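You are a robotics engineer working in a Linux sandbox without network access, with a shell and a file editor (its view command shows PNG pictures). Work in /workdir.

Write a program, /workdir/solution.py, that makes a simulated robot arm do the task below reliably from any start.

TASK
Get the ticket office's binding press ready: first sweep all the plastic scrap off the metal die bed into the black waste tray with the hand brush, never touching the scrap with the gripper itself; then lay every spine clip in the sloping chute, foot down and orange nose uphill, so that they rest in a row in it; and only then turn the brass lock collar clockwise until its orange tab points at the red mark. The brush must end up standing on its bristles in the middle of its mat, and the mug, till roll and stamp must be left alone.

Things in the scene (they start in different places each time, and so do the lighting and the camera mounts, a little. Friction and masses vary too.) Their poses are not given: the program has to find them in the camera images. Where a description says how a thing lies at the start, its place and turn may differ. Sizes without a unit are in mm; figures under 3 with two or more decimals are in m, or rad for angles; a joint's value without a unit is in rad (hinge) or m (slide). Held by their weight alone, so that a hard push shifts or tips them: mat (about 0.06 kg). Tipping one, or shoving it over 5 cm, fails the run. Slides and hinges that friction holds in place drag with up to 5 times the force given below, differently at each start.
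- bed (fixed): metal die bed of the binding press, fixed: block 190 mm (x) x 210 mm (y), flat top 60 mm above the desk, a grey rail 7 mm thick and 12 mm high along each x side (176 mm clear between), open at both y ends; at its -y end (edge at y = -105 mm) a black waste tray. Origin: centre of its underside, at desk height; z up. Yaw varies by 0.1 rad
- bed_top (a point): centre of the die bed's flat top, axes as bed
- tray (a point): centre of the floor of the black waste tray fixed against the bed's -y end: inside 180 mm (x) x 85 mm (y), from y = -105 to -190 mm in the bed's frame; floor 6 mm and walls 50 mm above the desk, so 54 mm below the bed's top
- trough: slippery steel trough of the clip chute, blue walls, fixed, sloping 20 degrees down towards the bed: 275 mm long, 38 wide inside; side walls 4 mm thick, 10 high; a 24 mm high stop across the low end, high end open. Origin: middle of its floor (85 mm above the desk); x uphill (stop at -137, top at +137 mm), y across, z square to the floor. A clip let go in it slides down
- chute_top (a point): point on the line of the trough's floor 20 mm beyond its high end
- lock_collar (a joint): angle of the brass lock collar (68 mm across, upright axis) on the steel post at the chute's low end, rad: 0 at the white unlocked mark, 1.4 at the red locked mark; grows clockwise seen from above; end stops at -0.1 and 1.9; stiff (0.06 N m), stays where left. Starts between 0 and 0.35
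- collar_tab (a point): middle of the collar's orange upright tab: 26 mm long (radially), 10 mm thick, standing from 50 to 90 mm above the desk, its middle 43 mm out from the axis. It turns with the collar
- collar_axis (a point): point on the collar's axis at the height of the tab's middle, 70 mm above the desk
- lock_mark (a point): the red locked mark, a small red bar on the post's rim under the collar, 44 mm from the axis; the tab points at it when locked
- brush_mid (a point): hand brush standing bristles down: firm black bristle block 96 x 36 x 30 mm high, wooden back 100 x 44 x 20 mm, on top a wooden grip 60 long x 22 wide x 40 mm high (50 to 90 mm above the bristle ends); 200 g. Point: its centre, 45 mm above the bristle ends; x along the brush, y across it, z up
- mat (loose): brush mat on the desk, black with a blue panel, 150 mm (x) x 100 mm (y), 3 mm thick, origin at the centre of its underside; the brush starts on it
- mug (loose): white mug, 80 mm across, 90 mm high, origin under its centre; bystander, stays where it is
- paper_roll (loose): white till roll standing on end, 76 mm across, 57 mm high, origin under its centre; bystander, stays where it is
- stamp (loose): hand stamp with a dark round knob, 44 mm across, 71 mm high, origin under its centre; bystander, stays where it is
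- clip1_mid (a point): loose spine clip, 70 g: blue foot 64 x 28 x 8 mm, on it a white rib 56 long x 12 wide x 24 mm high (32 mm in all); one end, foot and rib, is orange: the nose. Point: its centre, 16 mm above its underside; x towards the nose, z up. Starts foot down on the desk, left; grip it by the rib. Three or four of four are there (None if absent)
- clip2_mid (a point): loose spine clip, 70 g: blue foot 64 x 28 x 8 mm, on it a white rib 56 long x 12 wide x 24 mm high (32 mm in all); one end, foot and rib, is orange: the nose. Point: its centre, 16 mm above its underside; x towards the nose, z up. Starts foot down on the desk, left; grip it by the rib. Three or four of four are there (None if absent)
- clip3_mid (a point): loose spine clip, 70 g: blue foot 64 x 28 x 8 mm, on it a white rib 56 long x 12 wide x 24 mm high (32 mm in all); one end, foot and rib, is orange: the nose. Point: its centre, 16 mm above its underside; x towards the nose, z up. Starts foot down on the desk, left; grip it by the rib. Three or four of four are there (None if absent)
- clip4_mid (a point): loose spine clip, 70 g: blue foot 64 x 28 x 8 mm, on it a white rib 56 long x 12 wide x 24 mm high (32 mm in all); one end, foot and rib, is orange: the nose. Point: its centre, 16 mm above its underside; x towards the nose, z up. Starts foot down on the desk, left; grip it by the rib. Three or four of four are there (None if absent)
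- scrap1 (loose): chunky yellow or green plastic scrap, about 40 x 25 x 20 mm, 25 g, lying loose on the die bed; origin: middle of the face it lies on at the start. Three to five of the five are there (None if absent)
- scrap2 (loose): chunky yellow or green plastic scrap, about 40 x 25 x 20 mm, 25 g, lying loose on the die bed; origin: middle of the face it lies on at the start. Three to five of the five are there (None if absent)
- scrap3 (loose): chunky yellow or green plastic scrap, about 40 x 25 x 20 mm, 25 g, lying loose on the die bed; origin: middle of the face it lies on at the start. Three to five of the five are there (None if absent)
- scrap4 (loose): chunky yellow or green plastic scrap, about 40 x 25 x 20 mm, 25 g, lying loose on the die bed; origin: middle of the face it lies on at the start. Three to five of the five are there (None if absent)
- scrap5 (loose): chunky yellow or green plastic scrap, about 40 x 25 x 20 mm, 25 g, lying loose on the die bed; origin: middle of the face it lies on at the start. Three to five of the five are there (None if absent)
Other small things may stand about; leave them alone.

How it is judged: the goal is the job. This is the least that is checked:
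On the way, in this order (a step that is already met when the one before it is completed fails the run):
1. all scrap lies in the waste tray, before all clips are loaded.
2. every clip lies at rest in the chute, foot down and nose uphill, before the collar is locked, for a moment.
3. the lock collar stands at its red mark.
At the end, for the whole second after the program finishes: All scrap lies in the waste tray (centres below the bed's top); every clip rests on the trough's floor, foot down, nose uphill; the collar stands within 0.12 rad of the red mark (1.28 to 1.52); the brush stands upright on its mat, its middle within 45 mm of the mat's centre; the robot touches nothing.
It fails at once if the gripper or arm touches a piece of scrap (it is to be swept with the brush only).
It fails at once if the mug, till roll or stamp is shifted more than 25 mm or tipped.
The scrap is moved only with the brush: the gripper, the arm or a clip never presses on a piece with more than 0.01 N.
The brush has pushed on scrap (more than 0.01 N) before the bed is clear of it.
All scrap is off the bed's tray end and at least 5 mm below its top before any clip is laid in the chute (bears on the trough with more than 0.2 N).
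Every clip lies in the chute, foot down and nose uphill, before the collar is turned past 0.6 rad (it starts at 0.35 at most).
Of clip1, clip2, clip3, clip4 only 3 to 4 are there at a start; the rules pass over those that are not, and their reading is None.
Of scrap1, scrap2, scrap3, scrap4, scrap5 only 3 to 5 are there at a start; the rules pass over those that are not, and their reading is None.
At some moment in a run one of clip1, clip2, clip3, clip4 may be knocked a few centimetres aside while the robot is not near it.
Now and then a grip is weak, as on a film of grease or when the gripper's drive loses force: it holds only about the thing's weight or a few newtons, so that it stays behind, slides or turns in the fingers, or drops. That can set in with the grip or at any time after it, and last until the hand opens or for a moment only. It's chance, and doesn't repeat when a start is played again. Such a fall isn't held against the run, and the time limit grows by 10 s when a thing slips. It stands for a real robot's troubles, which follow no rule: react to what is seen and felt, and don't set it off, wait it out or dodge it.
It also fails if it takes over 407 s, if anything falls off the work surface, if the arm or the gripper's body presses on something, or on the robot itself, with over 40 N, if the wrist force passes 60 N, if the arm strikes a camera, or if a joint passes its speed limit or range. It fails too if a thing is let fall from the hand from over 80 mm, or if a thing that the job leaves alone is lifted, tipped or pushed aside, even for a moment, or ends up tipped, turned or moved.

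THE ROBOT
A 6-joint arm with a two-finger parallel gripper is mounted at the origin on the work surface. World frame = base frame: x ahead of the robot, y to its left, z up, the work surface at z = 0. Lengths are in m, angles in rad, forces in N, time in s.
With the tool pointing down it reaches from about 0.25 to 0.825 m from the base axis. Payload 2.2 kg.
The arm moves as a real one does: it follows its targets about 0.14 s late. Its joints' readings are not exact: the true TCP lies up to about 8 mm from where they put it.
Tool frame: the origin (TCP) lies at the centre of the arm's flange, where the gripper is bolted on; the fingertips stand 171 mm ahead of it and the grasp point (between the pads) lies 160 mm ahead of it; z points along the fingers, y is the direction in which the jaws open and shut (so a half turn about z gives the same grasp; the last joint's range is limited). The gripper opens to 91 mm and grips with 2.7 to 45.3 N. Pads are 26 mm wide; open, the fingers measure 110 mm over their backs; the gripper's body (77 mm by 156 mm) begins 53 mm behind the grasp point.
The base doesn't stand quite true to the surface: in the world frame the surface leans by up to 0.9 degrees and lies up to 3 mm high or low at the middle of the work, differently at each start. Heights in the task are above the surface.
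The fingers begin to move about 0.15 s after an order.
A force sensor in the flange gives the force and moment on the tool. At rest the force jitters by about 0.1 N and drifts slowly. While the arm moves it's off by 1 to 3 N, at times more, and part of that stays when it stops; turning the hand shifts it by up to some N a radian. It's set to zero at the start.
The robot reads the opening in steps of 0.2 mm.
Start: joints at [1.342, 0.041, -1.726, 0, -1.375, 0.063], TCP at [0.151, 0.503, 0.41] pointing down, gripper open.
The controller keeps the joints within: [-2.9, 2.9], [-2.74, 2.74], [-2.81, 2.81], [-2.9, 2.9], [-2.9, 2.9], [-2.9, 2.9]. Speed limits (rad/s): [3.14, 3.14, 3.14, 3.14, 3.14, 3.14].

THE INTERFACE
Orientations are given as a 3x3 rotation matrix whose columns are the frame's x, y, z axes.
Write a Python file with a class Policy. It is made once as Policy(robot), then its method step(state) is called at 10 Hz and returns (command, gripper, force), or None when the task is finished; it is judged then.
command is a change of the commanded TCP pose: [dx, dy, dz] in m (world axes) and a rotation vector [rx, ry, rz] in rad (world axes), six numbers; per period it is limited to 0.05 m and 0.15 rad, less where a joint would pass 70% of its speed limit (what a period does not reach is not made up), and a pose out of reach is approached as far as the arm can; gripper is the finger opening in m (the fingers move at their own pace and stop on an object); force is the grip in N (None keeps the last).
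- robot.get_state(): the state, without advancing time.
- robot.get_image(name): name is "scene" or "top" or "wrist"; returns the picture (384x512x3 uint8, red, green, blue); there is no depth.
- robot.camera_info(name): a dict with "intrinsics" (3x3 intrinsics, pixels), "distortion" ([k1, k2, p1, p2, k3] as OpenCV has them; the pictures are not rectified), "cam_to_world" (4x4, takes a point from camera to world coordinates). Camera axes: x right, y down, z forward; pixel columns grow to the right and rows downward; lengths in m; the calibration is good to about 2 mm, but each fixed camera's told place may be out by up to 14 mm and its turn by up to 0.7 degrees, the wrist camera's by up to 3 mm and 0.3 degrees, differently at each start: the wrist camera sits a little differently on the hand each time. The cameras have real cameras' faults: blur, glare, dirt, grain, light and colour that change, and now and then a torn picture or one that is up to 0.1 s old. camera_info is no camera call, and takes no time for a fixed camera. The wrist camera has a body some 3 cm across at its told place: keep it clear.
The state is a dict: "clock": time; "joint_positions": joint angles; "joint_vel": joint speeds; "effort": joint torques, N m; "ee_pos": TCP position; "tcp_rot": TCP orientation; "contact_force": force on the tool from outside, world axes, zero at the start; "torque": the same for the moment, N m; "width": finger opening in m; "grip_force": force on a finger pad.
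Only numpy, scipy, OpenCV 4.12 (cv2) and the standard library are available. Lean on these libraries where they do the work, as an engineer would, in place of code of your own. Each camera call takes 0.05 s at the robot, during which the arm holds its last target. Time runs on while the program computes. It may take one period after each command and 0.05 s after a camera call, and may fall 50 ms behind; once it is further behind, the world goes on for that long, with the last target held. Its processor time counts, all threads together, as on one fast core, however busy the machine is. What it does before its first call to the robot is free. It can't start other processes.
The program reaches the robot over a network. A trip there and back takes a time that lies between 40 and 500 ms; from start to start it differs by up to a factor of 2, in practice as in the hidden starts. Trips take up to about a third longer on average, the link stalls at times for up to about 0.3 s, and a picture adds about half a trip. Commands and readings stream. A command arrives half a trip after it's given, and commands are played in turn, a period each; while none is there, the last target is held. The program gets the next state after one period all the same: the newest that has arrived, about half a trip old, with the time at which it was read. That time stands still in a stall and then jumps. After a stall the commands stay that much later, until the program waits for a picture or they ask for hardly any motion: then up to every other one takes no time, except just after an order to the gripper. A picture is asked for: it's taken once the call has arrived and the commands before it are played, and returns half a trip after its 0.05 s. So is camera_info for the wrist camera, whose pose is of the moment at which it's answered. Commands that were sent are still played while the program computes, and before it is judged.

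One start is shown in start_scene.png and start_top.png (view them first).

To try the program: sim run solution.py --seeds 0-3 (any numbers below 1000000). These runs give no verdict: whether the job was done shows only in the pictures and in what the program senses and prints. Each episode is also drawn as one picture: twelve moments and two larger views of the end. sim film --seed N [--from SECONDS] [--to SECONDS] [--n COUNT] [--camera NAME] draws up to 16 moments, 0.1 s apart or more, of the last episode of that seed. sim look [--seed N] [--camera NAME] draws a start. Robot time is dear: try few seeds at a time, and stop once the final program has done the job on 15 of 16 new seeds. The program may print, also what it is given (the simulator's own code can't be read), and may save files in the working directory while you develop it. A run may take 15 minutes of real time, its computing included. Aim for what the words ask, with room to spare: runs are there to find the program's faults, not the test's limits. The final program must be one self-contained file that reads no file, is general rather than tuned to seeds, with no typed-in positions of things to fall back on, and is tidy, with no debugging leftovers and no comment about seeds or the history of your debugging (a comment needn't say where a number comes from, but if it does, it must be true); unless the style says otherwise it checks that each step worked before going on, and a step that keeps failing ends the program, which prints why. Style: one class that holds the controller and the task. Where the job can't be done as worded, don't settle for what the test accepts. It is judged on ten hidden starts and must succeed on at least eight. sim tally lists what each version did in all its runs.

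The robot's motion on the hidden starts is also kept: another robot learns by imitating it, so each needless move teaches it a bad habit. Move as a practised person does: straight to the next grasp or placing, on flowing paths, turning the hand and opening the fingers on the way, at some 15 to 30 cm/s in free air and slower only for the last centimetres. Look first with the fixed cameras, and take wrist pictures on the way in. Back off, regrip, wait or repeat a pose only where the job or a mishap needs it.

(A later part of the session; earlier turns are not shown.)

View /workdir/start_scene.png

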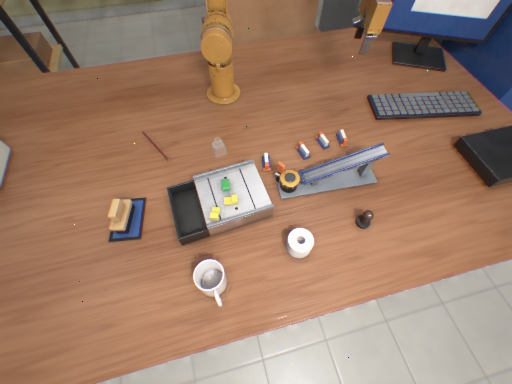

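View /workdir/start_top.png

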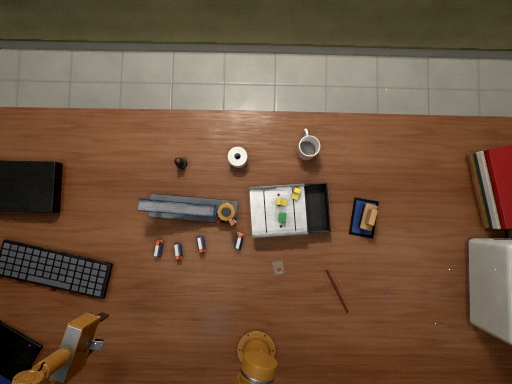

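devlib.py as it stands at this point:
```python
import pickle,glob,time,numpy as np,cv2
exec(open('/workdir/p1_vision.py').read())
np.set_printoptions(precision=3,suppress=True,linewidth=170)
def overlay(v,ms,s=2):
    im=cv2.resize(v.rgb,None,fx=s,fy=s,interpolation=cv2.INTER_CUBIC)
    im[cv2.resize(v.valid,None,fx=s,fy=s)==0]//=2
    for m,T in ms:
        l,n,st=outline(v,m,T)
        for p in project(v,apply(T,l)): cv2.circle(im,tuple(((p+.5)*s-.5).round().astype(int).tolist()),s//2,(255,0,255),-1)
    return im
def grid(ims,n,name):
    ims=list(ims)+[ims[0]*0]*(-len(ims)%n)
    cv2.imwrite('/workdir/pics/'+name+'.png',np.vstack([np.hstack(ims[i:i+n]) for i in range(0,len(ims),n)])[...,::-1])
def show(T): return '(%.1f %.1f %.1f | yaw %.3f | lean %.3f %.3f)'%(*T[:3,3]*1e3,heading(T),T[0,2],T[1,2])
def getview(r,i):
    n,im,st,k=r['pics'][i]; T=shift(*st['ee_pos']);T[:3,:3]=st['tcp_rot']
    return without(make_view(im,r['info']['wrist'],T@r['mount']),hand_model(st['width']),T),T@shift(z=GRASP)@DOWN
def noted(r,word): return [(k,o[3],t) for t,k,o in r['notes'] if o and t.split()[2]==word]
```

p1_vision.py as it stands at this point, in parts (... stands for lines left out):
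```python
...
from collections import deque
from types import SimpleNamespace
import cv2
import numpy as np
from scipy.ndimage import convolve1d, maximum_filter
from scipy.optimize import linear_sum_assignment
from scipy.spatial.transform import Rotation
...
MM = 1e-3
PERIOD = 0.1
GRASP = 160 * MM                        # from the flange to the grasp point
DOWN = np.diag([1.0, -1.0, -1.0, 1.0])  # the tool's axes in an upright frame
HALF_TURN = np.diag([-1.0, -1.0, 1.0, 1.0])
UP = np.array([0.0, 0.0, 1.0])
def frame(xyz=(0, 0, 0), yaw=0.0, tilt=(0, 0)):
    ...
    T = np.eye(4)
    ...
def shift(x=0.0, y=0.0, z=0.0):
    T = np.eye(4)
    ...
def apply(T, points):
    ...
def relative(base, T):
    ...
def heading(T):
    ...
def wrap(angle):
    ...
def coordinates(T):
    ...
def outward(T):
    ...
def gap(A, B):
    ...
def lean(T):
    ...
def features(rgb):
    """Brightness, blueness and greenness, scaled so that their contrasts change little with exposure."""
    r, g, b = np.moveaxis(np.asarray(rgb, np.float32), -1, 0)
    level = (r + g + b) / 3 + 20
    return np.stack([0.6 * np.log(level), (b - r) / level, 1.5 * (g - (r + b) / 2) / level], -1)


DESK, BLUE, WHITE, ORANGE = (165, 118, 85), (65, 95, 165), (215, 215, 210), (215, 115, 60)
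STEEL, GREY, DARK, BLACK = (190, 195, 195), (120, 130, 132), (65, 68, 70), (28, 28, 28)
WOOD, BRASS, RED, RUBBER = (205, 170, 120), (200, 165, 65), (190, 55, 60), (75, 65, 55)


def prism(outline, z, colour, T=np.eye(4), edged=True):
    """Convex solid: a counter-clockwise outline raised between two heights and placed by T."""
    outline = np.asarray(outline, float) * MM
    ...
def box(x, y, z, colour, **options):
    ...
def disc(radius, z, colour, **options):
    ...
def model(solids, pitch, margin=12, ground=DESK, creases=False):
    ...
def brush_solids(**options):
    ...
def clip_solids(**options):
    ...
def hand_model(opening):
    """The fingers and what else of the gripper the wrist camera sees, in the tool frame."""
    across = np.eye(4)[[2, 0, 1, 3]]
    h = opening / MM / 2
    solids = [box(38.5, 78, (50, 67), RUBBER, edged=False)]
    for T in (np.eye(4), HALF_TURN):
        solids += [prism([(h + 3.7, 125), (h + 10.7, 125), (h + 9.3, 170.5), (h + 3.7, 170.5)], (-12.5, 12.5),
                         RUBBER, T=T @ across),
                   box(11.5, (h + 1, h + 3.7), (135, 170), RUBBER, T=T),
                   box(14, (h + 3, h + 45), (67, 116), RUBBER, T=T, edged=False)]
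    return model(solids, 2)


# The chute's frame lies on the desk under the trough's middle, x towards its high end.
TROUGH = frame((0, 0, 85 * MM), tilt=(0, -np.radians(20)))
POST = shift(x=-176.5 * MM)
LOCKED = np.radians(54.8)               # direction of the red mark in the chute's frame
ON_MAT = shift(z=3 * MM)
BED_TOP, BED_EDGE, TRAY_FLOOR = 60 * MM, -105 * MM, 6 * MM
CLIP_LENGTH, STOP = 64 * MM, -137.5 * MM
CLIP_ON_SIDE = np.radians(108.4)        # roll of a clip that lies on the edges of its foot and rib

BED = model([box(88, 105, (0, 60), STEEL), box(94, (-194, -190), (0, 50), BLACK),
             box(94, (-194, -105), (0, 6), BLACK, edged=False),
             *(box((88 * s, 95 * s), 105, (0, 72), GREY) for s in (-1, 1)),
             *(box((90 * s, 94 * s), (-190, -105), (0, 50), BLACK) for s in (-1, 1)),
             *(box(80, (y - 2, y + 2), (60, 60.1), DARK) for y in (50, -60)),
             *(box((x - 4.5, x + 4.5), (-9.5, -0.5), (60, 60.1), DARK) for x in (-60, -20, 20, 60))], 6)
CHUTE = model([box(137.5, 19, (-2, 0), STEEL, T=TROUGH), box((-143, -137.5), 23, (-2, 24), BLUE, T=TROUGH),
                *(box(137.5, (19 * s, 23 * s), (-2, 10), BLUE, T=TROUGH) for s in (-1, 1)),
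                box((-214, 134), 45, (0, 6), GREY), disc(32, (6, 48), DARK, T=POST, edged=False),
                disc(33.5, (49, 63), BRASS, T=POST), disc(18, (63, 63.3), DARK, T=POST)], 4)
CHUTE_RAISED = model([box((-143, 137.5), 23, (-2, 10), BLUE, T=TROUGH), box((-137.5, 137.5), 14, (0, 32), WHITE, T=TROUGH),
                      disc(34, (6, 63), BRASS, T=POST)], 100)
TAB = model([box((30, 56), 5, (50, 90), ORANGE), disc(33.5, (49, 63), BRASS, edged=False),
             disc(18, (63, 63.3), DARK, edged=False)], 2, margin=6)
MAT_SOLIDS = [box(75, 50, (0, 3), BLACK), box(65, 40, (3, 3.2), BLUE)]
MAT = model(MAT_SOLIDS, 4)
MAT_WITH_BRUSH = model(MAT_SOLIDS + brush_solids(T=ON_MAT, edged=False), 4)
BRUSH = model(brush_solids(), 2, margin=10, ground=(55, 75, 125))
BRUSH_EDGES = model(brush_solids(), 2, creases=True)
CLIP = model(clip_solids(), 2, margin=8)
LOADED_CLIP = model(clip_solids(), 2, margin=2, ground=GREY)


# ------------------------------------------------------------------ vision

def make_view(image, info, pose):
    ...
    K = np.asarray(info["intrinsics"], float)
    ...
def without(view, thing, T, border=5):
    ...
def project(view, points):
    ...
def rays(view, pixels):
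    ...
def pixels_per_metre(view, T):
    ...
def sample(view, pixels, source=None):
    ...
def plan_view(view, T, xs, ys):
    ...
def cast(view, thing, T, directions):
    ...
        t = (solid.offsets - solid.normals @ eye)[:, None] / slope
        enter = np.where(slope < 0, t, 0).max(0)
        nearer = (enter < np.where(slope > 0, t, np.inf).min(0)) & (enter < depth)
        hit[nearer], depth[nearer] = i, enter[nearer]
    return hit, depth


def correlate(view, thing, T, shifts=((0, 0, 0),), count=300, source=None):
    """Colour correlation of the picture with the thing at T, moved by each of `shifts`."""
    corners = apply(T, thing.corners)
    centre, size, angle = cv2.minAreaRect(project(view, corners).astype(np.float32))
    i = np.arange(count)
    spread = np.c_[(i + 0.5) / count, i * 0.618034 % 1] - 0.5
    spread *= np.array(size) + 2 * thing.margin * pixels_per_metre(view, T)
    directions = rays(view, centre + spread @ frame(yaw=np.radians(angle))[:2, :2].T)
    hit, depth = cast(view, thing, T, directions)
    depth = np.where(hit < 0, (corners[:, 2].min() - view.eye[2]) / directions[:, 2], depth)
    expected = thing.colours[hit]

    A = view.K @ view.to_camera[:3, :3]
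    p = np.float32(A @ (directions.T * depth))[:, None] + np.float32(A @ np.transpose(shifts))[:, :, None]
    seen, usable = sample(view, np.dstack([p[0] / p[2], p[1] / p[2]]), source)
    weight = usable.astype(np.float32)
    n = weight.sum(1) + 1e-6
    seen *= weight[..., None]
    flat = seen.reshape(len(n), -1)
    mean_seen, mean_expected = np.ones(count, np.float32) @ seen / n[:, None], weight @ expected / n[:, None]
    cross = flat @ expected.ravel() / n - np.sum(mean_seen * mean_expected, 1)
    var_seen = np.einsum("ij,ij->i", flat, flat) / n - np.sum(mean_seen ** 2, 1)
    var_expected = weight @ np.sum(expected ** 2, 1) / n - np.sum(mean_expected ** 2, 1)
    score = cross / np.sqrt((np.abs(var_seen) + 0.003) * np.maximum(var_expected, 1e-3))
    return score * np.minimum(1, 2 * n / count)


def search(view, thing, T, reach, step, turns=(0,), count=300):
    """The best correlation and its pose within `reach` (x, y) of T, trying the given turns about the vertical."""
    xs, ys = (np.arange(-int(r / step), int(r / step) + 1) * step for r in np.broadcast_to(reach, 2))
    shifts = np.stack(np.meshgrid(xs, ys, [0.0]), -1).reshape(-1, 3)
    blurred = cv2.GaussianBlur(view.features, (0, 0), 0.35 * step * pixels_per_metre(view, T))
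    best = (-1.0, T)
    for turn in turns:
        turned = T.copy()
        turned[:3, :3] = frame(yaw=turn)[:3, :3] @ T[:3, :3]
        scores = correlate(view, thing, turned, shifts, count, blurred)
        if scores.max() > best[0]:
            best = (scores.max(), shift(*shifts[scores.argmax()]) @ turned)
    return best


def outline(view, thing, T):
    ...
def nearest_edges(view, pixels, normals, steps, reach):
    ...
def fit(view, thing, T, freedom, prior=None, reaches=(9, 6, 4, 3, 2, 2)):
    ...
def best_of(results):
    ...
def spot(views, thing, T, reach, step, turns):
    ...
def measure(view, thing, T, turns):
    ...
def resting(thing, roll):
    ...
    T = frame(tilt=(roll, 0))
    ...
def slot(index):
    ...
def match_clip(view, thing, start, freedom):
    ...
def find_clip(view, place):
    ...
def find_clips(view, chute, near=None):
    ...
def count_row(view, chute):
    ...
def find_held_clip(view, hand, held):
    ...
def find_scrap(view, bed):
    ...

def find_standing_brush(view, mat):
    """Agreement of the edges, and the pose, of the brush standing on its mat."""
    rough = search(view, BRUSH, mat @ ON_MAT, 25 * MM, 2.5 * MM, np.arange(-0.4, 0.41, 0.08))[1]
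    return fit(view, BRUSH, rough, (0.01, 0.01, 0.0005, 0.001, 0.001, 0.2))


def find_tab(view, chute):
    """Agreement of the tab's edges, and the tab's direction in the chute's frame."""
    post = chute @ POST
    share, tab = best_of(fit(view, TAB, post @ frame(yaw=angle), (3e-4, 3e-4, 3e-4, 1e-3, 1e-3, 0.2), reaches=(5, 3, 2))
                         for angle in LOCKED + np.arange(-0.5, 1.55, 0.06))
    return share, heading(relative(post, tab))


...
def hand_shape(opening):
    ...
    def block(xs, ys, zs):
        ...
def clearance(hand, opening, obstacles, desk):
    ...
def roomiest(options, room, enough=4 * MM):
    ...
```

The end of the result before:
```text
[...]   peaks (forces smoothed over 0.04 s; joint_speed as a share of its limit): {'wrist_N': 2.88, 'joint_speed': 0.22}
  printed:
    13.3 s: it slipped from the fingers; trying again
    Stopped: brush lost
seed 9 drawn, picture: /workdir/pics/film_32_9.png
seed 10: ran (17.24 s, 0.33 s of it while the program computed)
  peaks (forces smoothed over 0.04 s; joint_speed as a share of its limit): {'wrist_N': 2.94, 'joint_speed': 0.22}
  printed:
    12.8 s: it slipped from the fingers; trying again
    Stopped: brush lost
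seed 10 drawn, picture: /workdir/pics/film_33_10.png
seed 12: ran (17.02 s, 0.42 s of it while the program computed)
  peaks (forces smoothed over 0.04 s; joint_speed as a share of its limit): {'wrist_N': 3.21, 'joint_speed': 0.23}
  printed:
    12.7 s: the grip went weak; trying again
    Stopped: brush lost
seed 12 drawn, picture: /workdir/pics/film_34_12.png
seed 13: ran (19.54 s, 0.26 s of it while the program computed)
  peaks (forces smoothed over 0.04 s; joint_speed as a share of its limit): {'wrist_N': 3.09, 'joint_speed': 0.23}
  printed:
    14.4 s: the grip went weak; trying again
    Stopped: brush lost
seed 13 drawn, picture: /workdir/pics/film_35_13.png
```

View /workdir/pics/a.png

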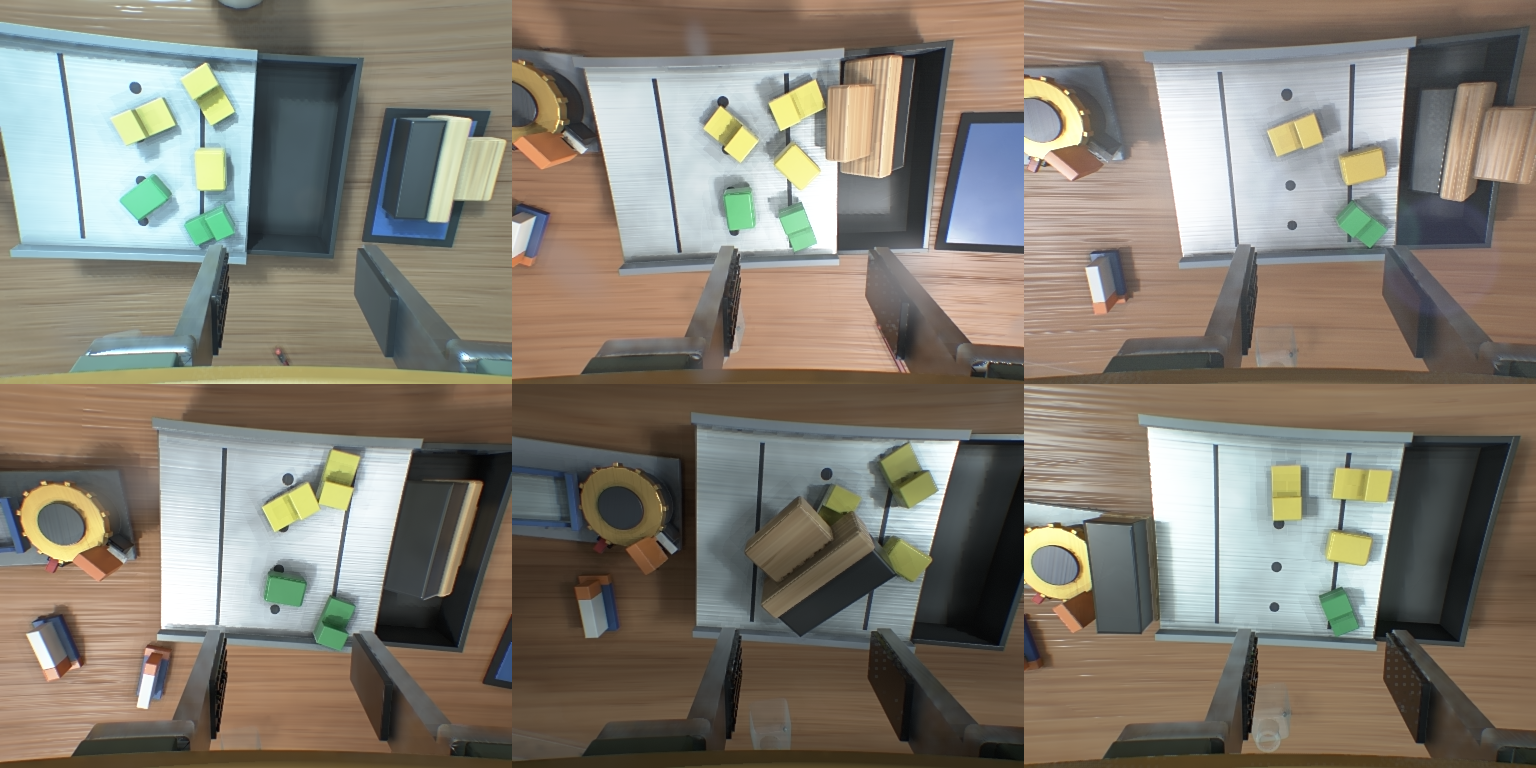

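```bash
cd /workdir; for s in 7 8 9 10 12 13; do cp data/run_$s.pkl data/dropb_$s.pkl; done; cat > t8.py <<'E'
from devlib import *
def scenery(view, things):
    """What the picture's features would be with only the given things, as (model, pose), on the desk."""
    rows, cols = view.valid[::4, ::4].shape
    directions = rays(view, np.stack(np.meshgrid(np.arange(cols), np.arange(rows)), -1).reshape(-1, 2) * 4 + 1.5)
    label = np.full(rows * cols, -1)
    colours={}
    for n,(thing, T) in enumerate(things):
        hit = cast(view, thing, T, directions)[0]
        ids=np.unique(thing.colours,axis=0,return_inverse=True)[1].ravel()
        label[hit >= 0] = 20*n+ids[hit[hit>=0]]
    label = cv2.resize(label.reshape(rows, cols).astype(np.float32), view.valid.shape[::-1], interpolation=cv2.INTER_NEAREST)
    out = np.zeros_like(view.features)
    for value in np.unique(label):
        m=(label == value)
        if (m&(view.valid>0)).any(): out[m] = np.median(view.features[m&(view.valid>0)], 0)
    return out
ims=[]
for s in (7,8,9,10,12,13):
    r=pickle.load(open(f'data/dropb_{s}.pkl','rb')); v,H=getview(r,5); e=r['end']
    v0,_=getview(r,4); B=noted(r,'brush')[0][1]
    wood=np.median(sample(v0,project(v0,apply(B,[[(x,y,.09) for x in np.arange(-.025,.025,.002)] for y in(-.005,0,.005)])))[0].reshape(-1,3),0)
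    E=scenery(v,[(CHUTE,e['chute']),(BED,e['bed']),(MAT,e['mat'])])
    print(s,wood,np.median(E[300,100:200],0),features(WOOD),features(DESK))
    f=v.features
    ims+=[v.rgb,np.clip(np.dstack([-f[...,1]*400,f[...,2]*600+100,(f[...,0]-2.3)*200]),0,255).astype(np.uint8)]
grid(ims,4,'a')
E
python3 t8.py
```

View /workdir/pics/a.png

```text
7 [ 3.327 -0.067  0.08 ] [ 3.013 -0.167  0.059] [ 3.132 -0.459  0.061] [ 2.976 -0.561 -0.074]
8 [ 3.357 -0.052  0.028] [ 3.042 -0.347 -0.053] [ 3.132 -0.459  0.061] [ 2.976 -0.561 -0.074]
9 [ 3.316 -0.158  0.038] [ 2.997 -0.267 -0.039] [ 3.132 -0.459  0.061] [ 2.976 -0.561 -0.074]
10 [ 3.307 -0.212  0.093] [ 2.966 -0.4   -0.034] [ 3.132 -0.459  0.061] [ 2.976 -0.561 -0.074]
12 [ 3.097 -0.246  0.068] [ 2.711 -0.384 -0.004] [ 3.132 -0.459  0.061] [ 2.976 -0.561 -0.074]
13 [ 3.35  -0.089  0.057] [ 2.943 -0.359  0.003] [ 3.132 -0.459  0.061] [ 2.976 -0.561 -0.074]
```

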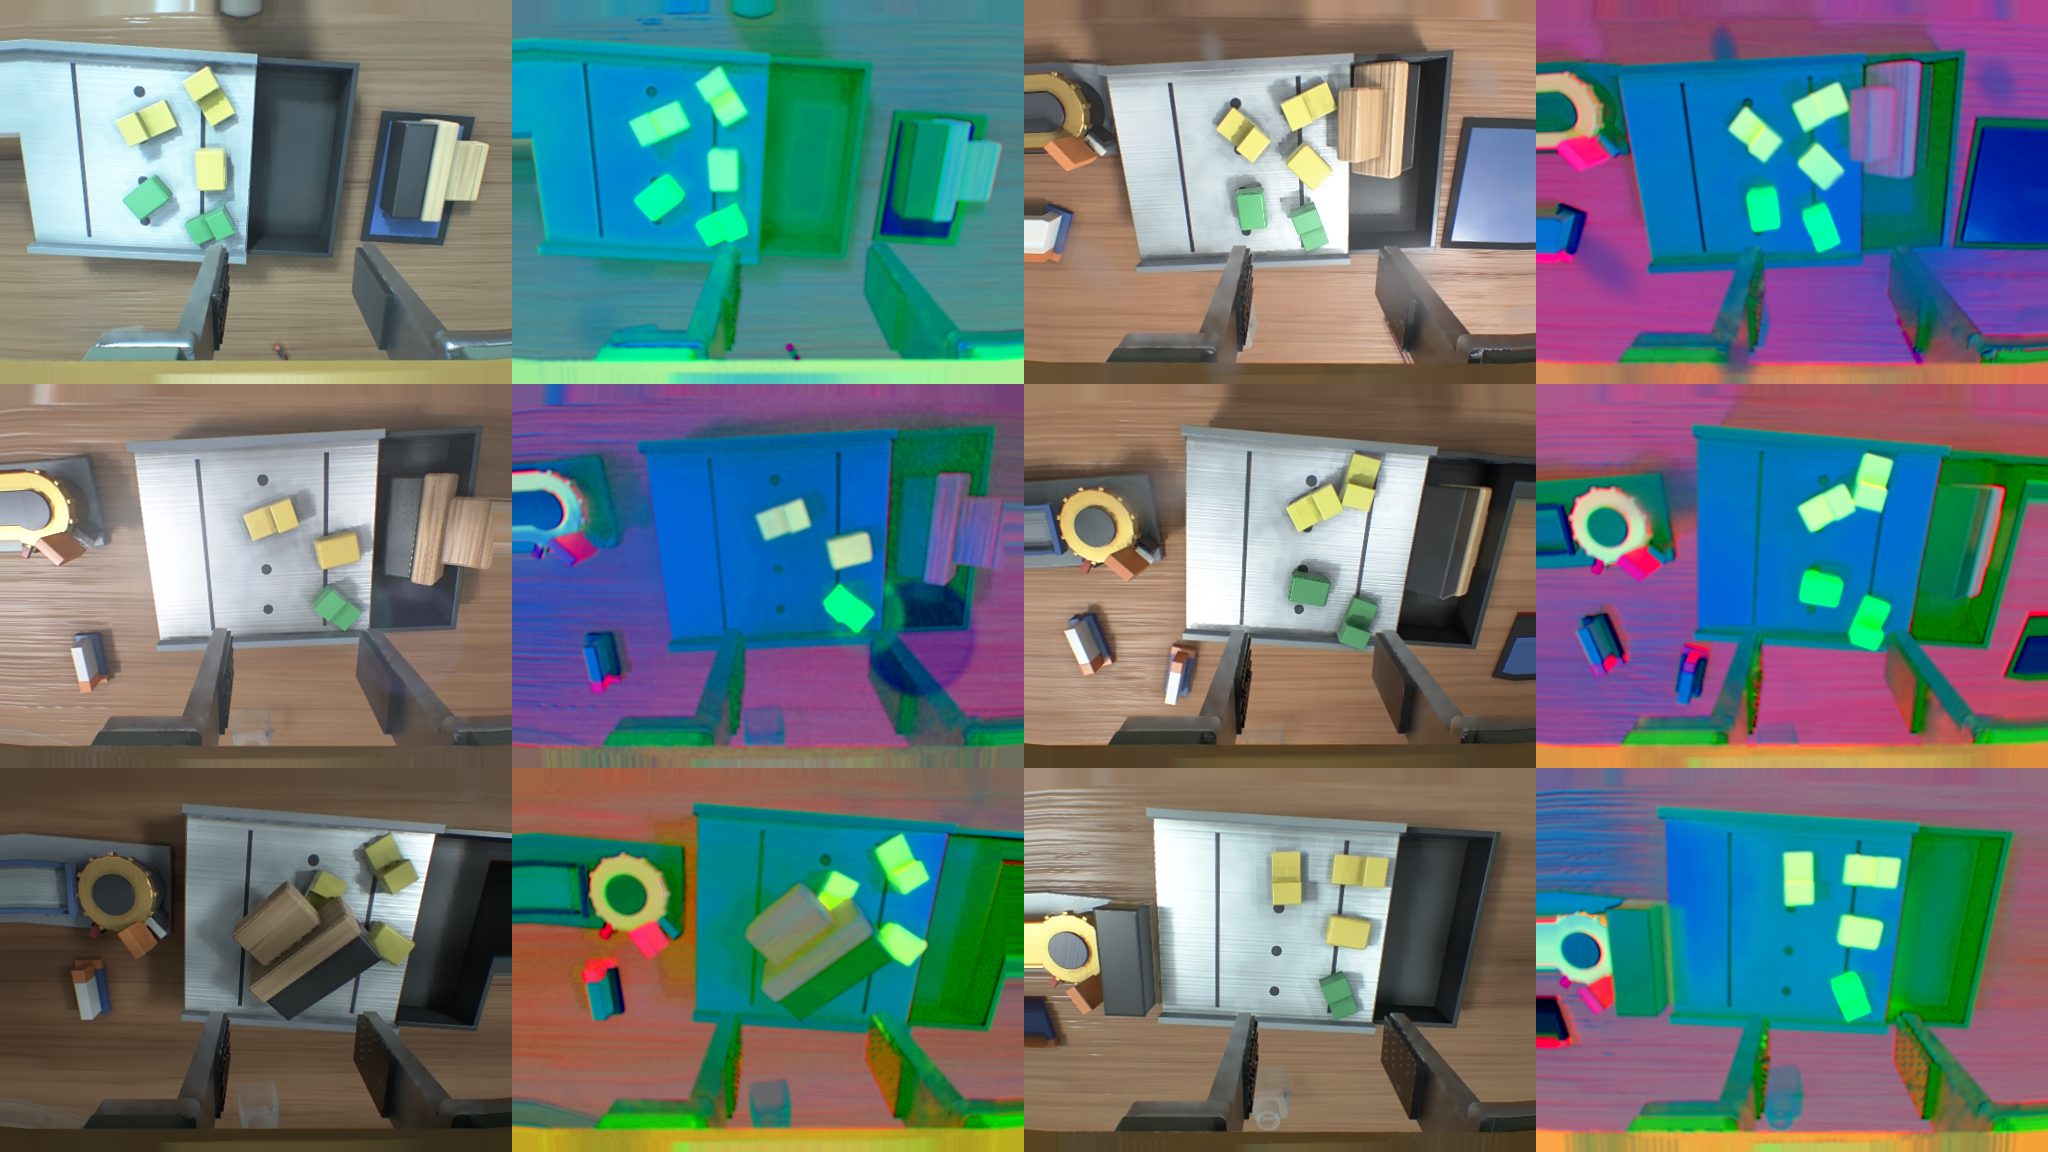

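```bash
cd /workdir; python3 - <<'E'
s=open('p1_vision.py').read()
a=s.index("def correlate(");b=s.index("    weight = usable.astype")
s=s[:a]+'''def template(view, thing, T, shifts, count):
    """`count` points spread over the thing at T and the ground around it.

    Returns the solid that each lies on (-1 for the ground), their pixels for each of `shifts`,
    and the area in pixels that each stands for.
    """
    corners = apply(T, thing.corners)
    centre, size, angle = cv2.minAreaRect(project(view, corners).astype(np.float32))
    size = np.array(size) + 2 * thing.margin * pixels_per_metre(view, T)
    i = np.arange(count)
    spread = (np.c_[(i + 0.5) / count, i * 0.618034 % 1] - 0.5) * size
    directions = rays(view, centre + spread @ frame(yaw=np.radians(angle))[:2, :2].T)
    hit, depth = cast(view, thing, T, directions)
    depth = np.where(hit < 0, (corners[:, 2].min() - view.eye[2]) / directions[:, 2], depth)
    A = view.K @ view.to_camera[:3, :3]
    p = np.float32(A @ (directions.T * depth))[:, None] + np.float32(A @ np.transpose(shifts))[:, :, None]
    return hit, np.dstack([p[0] / p[2], p[1] / p[2]]), size.prod() / count


def correlate(view, thing, T, shifts=((0, 0, 0),), count=300, source=None):
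    """Colour correlation of the picture with the thing at T, moved by each of `shifts`."""
    hit, pixels, _ = template(view, thing, T, shifts, count)
    expected = thing.colours[hit]
    seen, usable = sample(view, pixels, source)
'''+s[b:]
s=s.replace('''def search(view, thing, T, reach''','''def grid(reach, step):
    """Horizontal shifts `step` apart, up to `reach` (x, y) from zero."""
    xs, ys = (np.arange(-int(r / step), int(r / step) + 1) * step for r in np.broadcast_to(reach, 2))
    return np.stack(np.meshgrid(xs, ys, [0.0]), -1).reshape(-1, 3)


def search(view, thing, T, reach''').replace('''    xs, ys = (np.arange(-int(r / step), int(r / step) + 1) * step for r in np.broadcast_to(reach, 2))
    shifts = np.stack(np.meshgrid(xs, ys, [0.0]), -1).reshape(-1, 3)
    blurred''','''    shifts = grid(reach, step)
    blurred''').replace("def grid(","def shift_grid(").replace("shifts = grid(","shifts = shift_grid(")
s=s.replace('''def find_tab(''','''def brush_evidence(view, scenery):
    """For each pixel, how much better wood (channel 0) or bristle (channel 1) explains it than the scenery does."""
    rows, columns = view.valid[::4, ::4].shape
    directions = rays(view, 4 * np.mgrid[:columns, :rows].T.reshape(-1, 2) + 1.5)
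    parts = np.full(rows * columns, -1, np.float32)
    for index, (thing, T) in enumerate(scenery):
        hit = cast(view, thing, T, directions)[0]
        parts[hit >= 0] = 100 * index + hit[hit >= 0]
    parts = cv2.resize(parts.reshape(rows, columns), view.valid.shape[::-1], interpolation=cv2.INTER_NEAREST)
    plain = np.zeros_like(view.features)
    for part in np.unique(parts[view.valid > 0]):
        plain[parts == part] = np.median(view.features[(parts == part) & (view.valid > 0)], 0)
    tint = plain[parts == -1][0] - features(DESK)

    def misfit(colour):
        return np.minimum(np.sum(((view.features - colour) * (0.6, 1, 1.5)) ** 2, -1), 0.09)
    bristle = features(DARK) + tint * (1, 0.5, 0.5)
    return np.dstack([misfit(plain) - misfit(colour) for colour in (features(WOOD) + tint, bristle)]) * view.valid[..., None]


def find_fallen_brush(view, scenery, place, reach, heights):
    """Agreement of the edges, and the pose, of the brush lying any way up within `reach` of a place on the desk."""
    evidence = brush_evidence(view, scenery)

    def weigh(T, shifts):
        hit, pixels, area = template(view, BRUSH_EDGES, T, shifts, 120)
        seen = sample(view, pixels, evidence)[0]
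        total = area * (seen[:, hit > 0, 0].sum(1) + seen[:, hit == 0, 1].sum(1))
        return total.max(), shift(*shifts[total.argmax()]) @ T

    wide, close = shift_grid(reach, 10 * MM), shift_grid(7.5 * MM, 2.5 * MM)
    guesses = [weigh(place @ frame((0, 0, z), yaw) @ resting(BRUSH_EDGES, roll), wide) for z in heights
               for yaw in np.arange(-1.2, 1.3, 0.3) for roll in np.radians(np.arange(-150, 181, 30))]
    results = []
    for _, T in sorted(guesses, key=lambda guess: -guess[0])[:20]:
        for turn in [*0.15 * np.eye(3), *0.07 * np.eye(3)]:
            T = best_of(weigh(T @ shift(z=45 * MM) @ frame(yaw=k * turn[2], tilt=k * turn[:2]) @ shift(z=-45 * MM), close)
                        for k in (-1, 0, 1))[1]
        share, T = fit(view, BRUSH_EDGES, T, (0.01, 0.01, 0.015, 0.1, 0.1, 0.1), reaches=(9, 7, 5, 4, 3, 2, 2))
        results.append((share * weigh(T, np.zeros((1, 3)))[0], share, T))
    return best_of(results)[1:]


def find_tab(''')
s=s.replace("model(brush_solids(), 2, creases=True)","model(brush_solids(), 3, margin=0, creases=True)")
open('p1_vision.py','w').write(s)
E
cat > t8.py <<'E'
from devlib import *
ims=[]
for s in (7,8,9,10,12,13):
    r=pickle.load(open(f'data/dropb_{s}.pkl','rb')); v,H=getview(r,5); e=r['end']
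    sc=[(CHUTE,e['chute']),(BED,e['bed']),(MAT,e['mat'])]; t=time.time()
    sh,T=find_fallen_brush(v,sc,e['bed']@shift(y=-.12),(.1,.28),(0.003,.03,.06))
    print(s,sh,show(relative(e['bed'],T)),np.degrees(np.arctan2(T[2,1],T[2,2])),time.time()-t)
    E=brush_evidence(v,sc)
    ims+=[cv2.resize(overlay(v,[(BRUSH_EDGES,T)]),(512,384),interpolation=cv2.INTER_AREA),np.clip(np.dstack([E[...,0],E[...,1],E[...,1]*0])*1400+128,0,255).astype(np.uint8)]
grid(ims,4,'a')
E
python3 t8.py
```

View /workdir/pics/a.png

```text
7 0.6982248520710059 (-1.9 -251.6 18.3 | yaw 0.027 | lean 0.027 -0.999) 91.23256798823954 2.242086887359619
8 0.2097902097902098 (-35.6 -137.9 88.3 | yaw -0.606 | lean -0.221 -0.321) 157.6404152241405 2.1766843795776367
9 0.5 (7.4 -186.4 26.9 | yaw -0.039 | lean 0.016 0.478) -28.986343570382886 2.848973274230957
10 0.47368421052631576 (28.7 -215.5 74.8 | yaw 1.055 | lean 0.842 -0.491) 76.99662498276957 2.8130548000335693
12 0.8217522658610272 (-40.2 -28.0 84.4 | yaw -0.761 | lean 0.668 0.736) -83.94035221826495 2.422794818878174
13 0.684981684981685 (-33.7 130.5 83.7 | yaw 0.043 | lean -0.094 0.111) -173.87738608548725 3.03902268409729
```

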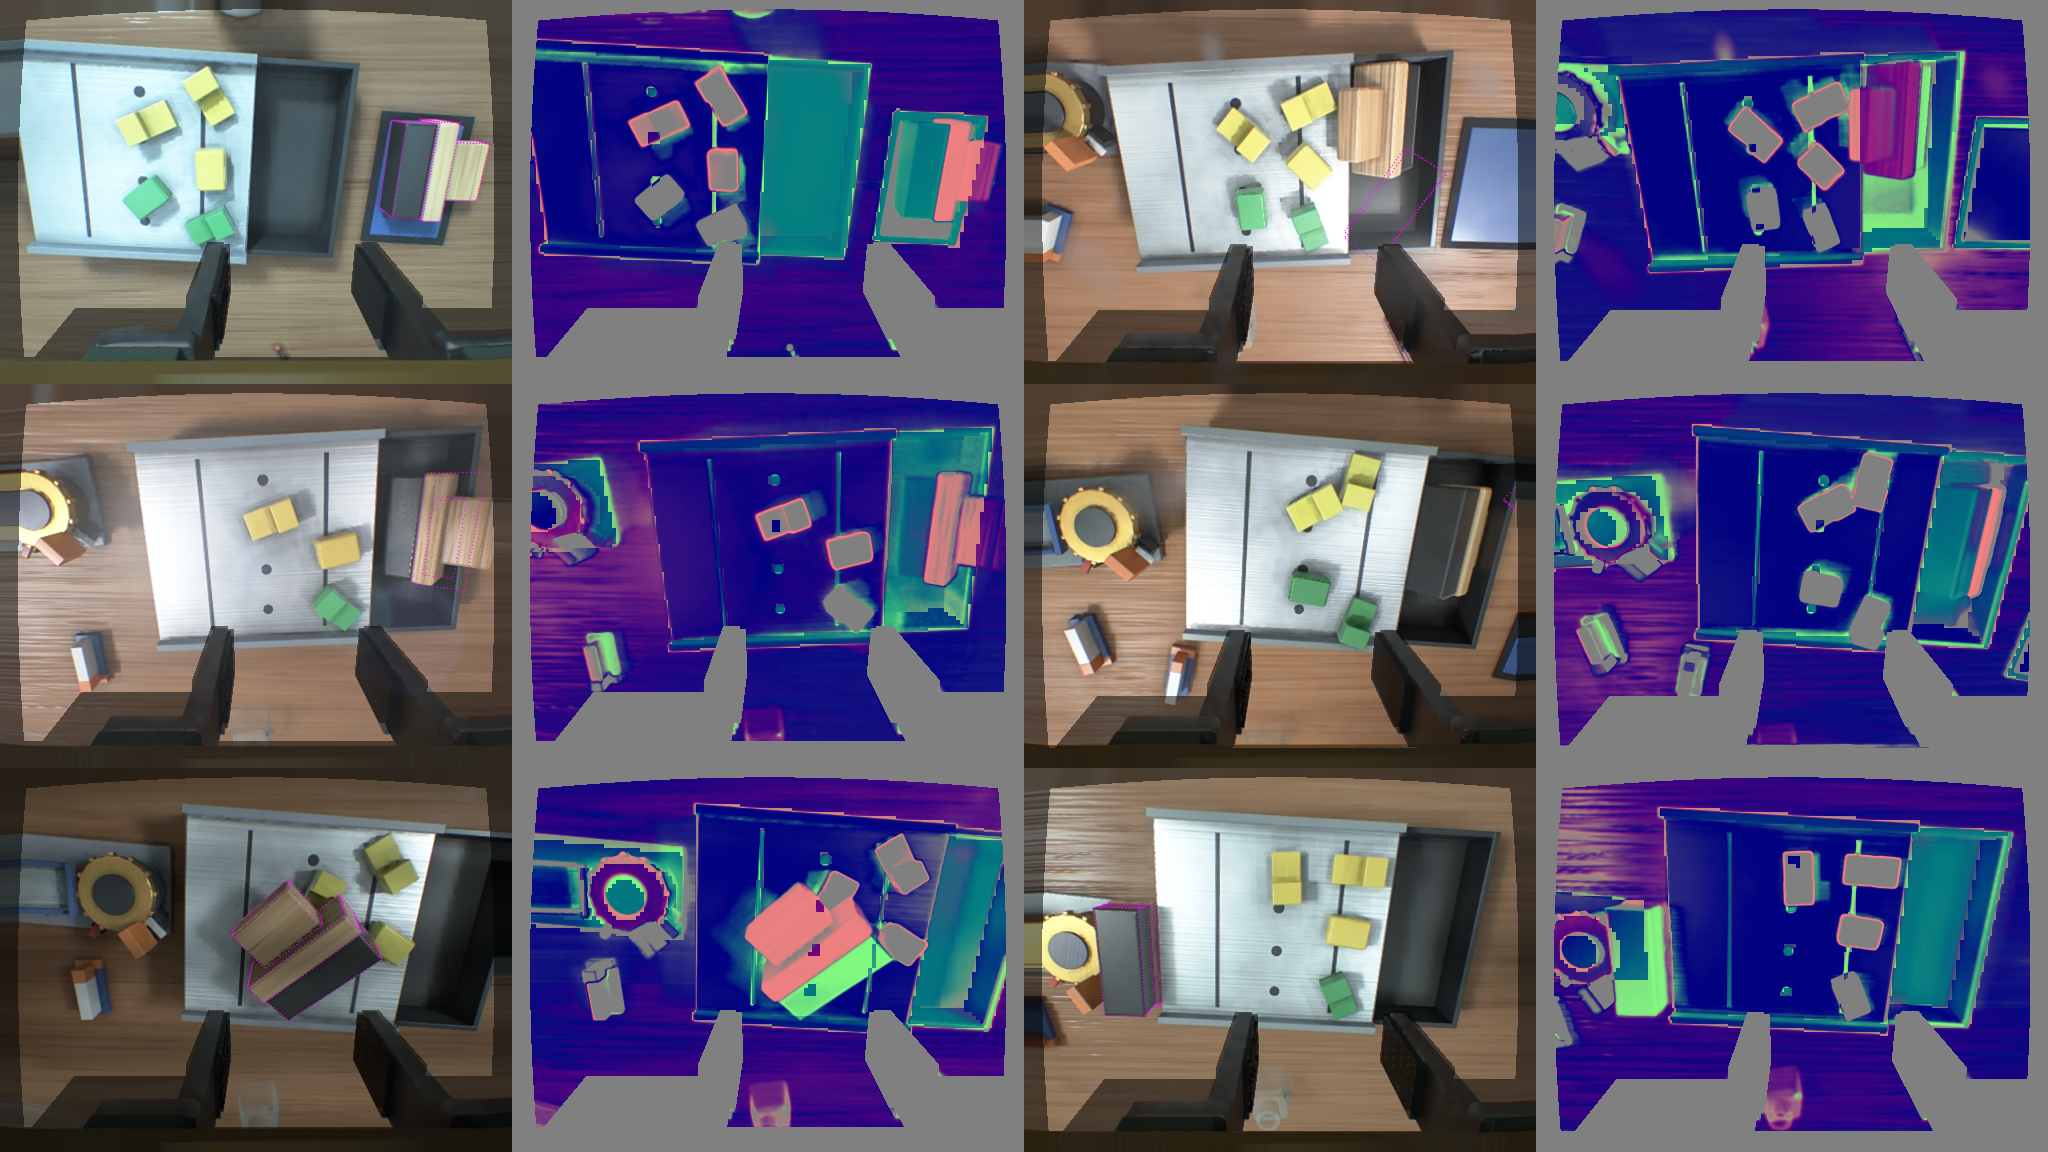

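```bash
cd /workdir; python3 - <<'E'
s=open('p1_vision.py').read()
a=s.index("    parts = np.full(rows");b=s.index("def find_fallen_brush")
s=s[:a]+'''    plain, desk = np.tile(features(DESK), (rows * columns, 1)), view.valid[::4, ::4].ravel() > 0
    for thing, T in scenery:
        hit = cast(view, thing, T, directions)[0]
        plain[hit >= 0], desk[hit >= 0] = thing.colours[hit[hit >= 0]], False
    plain = cv2.resize(plain.reshape(rows, columns, 3), view.valid.shape[::-1], interpolation=cv2.INTER_NEAREST)
    tint = np.median(view.features[::4, ::4].reshape(-1, 3)[desk], 0) - features(DESK)

    def misfit(colour):
        light = np.where(colour[..., 1:2] < -0.2, tint, tint * (1, 0.4, 0.4))   # greys show less of a colour cast
        return np.minimum(np.sum(((view.features - colour - light) * (0.5, 1, 1.5)) ** 2, -1), 0.09)
    return np.dstack([(misfit(plain) - misfit(features(colour))) * view.valid for colour in (WOOD, SOOT)])


'''+s[b:]
s=s.replace("STEEL, GREY, DARK, BLACK = (190, 195, 195), (120, 130, 132), (65, 68, 70), (28, 28, 28)","STEEL, GREY, DARK, BLACK = (190, 195, 195), (120, 130, 132), (65, 68, 70), (45, 45, 45)").replace("SOOT","BLACK")
s=s.replace("box(94, (-194, -105), (0, 6), BLACK, edged=False),","box(94, (-194, -105), (0, 6), BLACK, edged=False), box(94, (-105.2, -105), (0, 59), BLACK, edged=False),")
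s=s.replace("[:20]:","[:30]:")
open('p1_vision.py','w').write(s)
E
python3 t8.py
```

View /workdir/pics/a.png

```text
7 0.7100591715976331 (-1.9 -251.5 18.7 | yaw 0.029 | lean 0.029 -0.999) 91.34599326794255 3.4313106536865234
8 0.7986111111111112 (36.1 -162.2 24.6 | yaw -0.016 | lean 0.006 0.744) -47.32856156314919 3.3418374061584473
9 0.8055555555555556 (7.2 -139.8 10.1 | yaw -0.034 | lean -0.039 -0.780) 50.94919223061114 3.3295981884002686
10 0.8571428571428571 (17.6 -113.7 76.4 | yaw -0.023 | lean -0.042 -0.737) 132.22871312979197 3.041088819503784
12 0.8242424242424242 (-40.2 -28.0 83.9 | yaw -0.764 | lean 0.669 0.734) -83.4928471249528 3.0348126888275146
13 0.5300353356890459 (-44.4 132.0 79.9 | yaw -0.084 | lean 0.219 0.104) -173.4480935122362 2.6285924911499023
```

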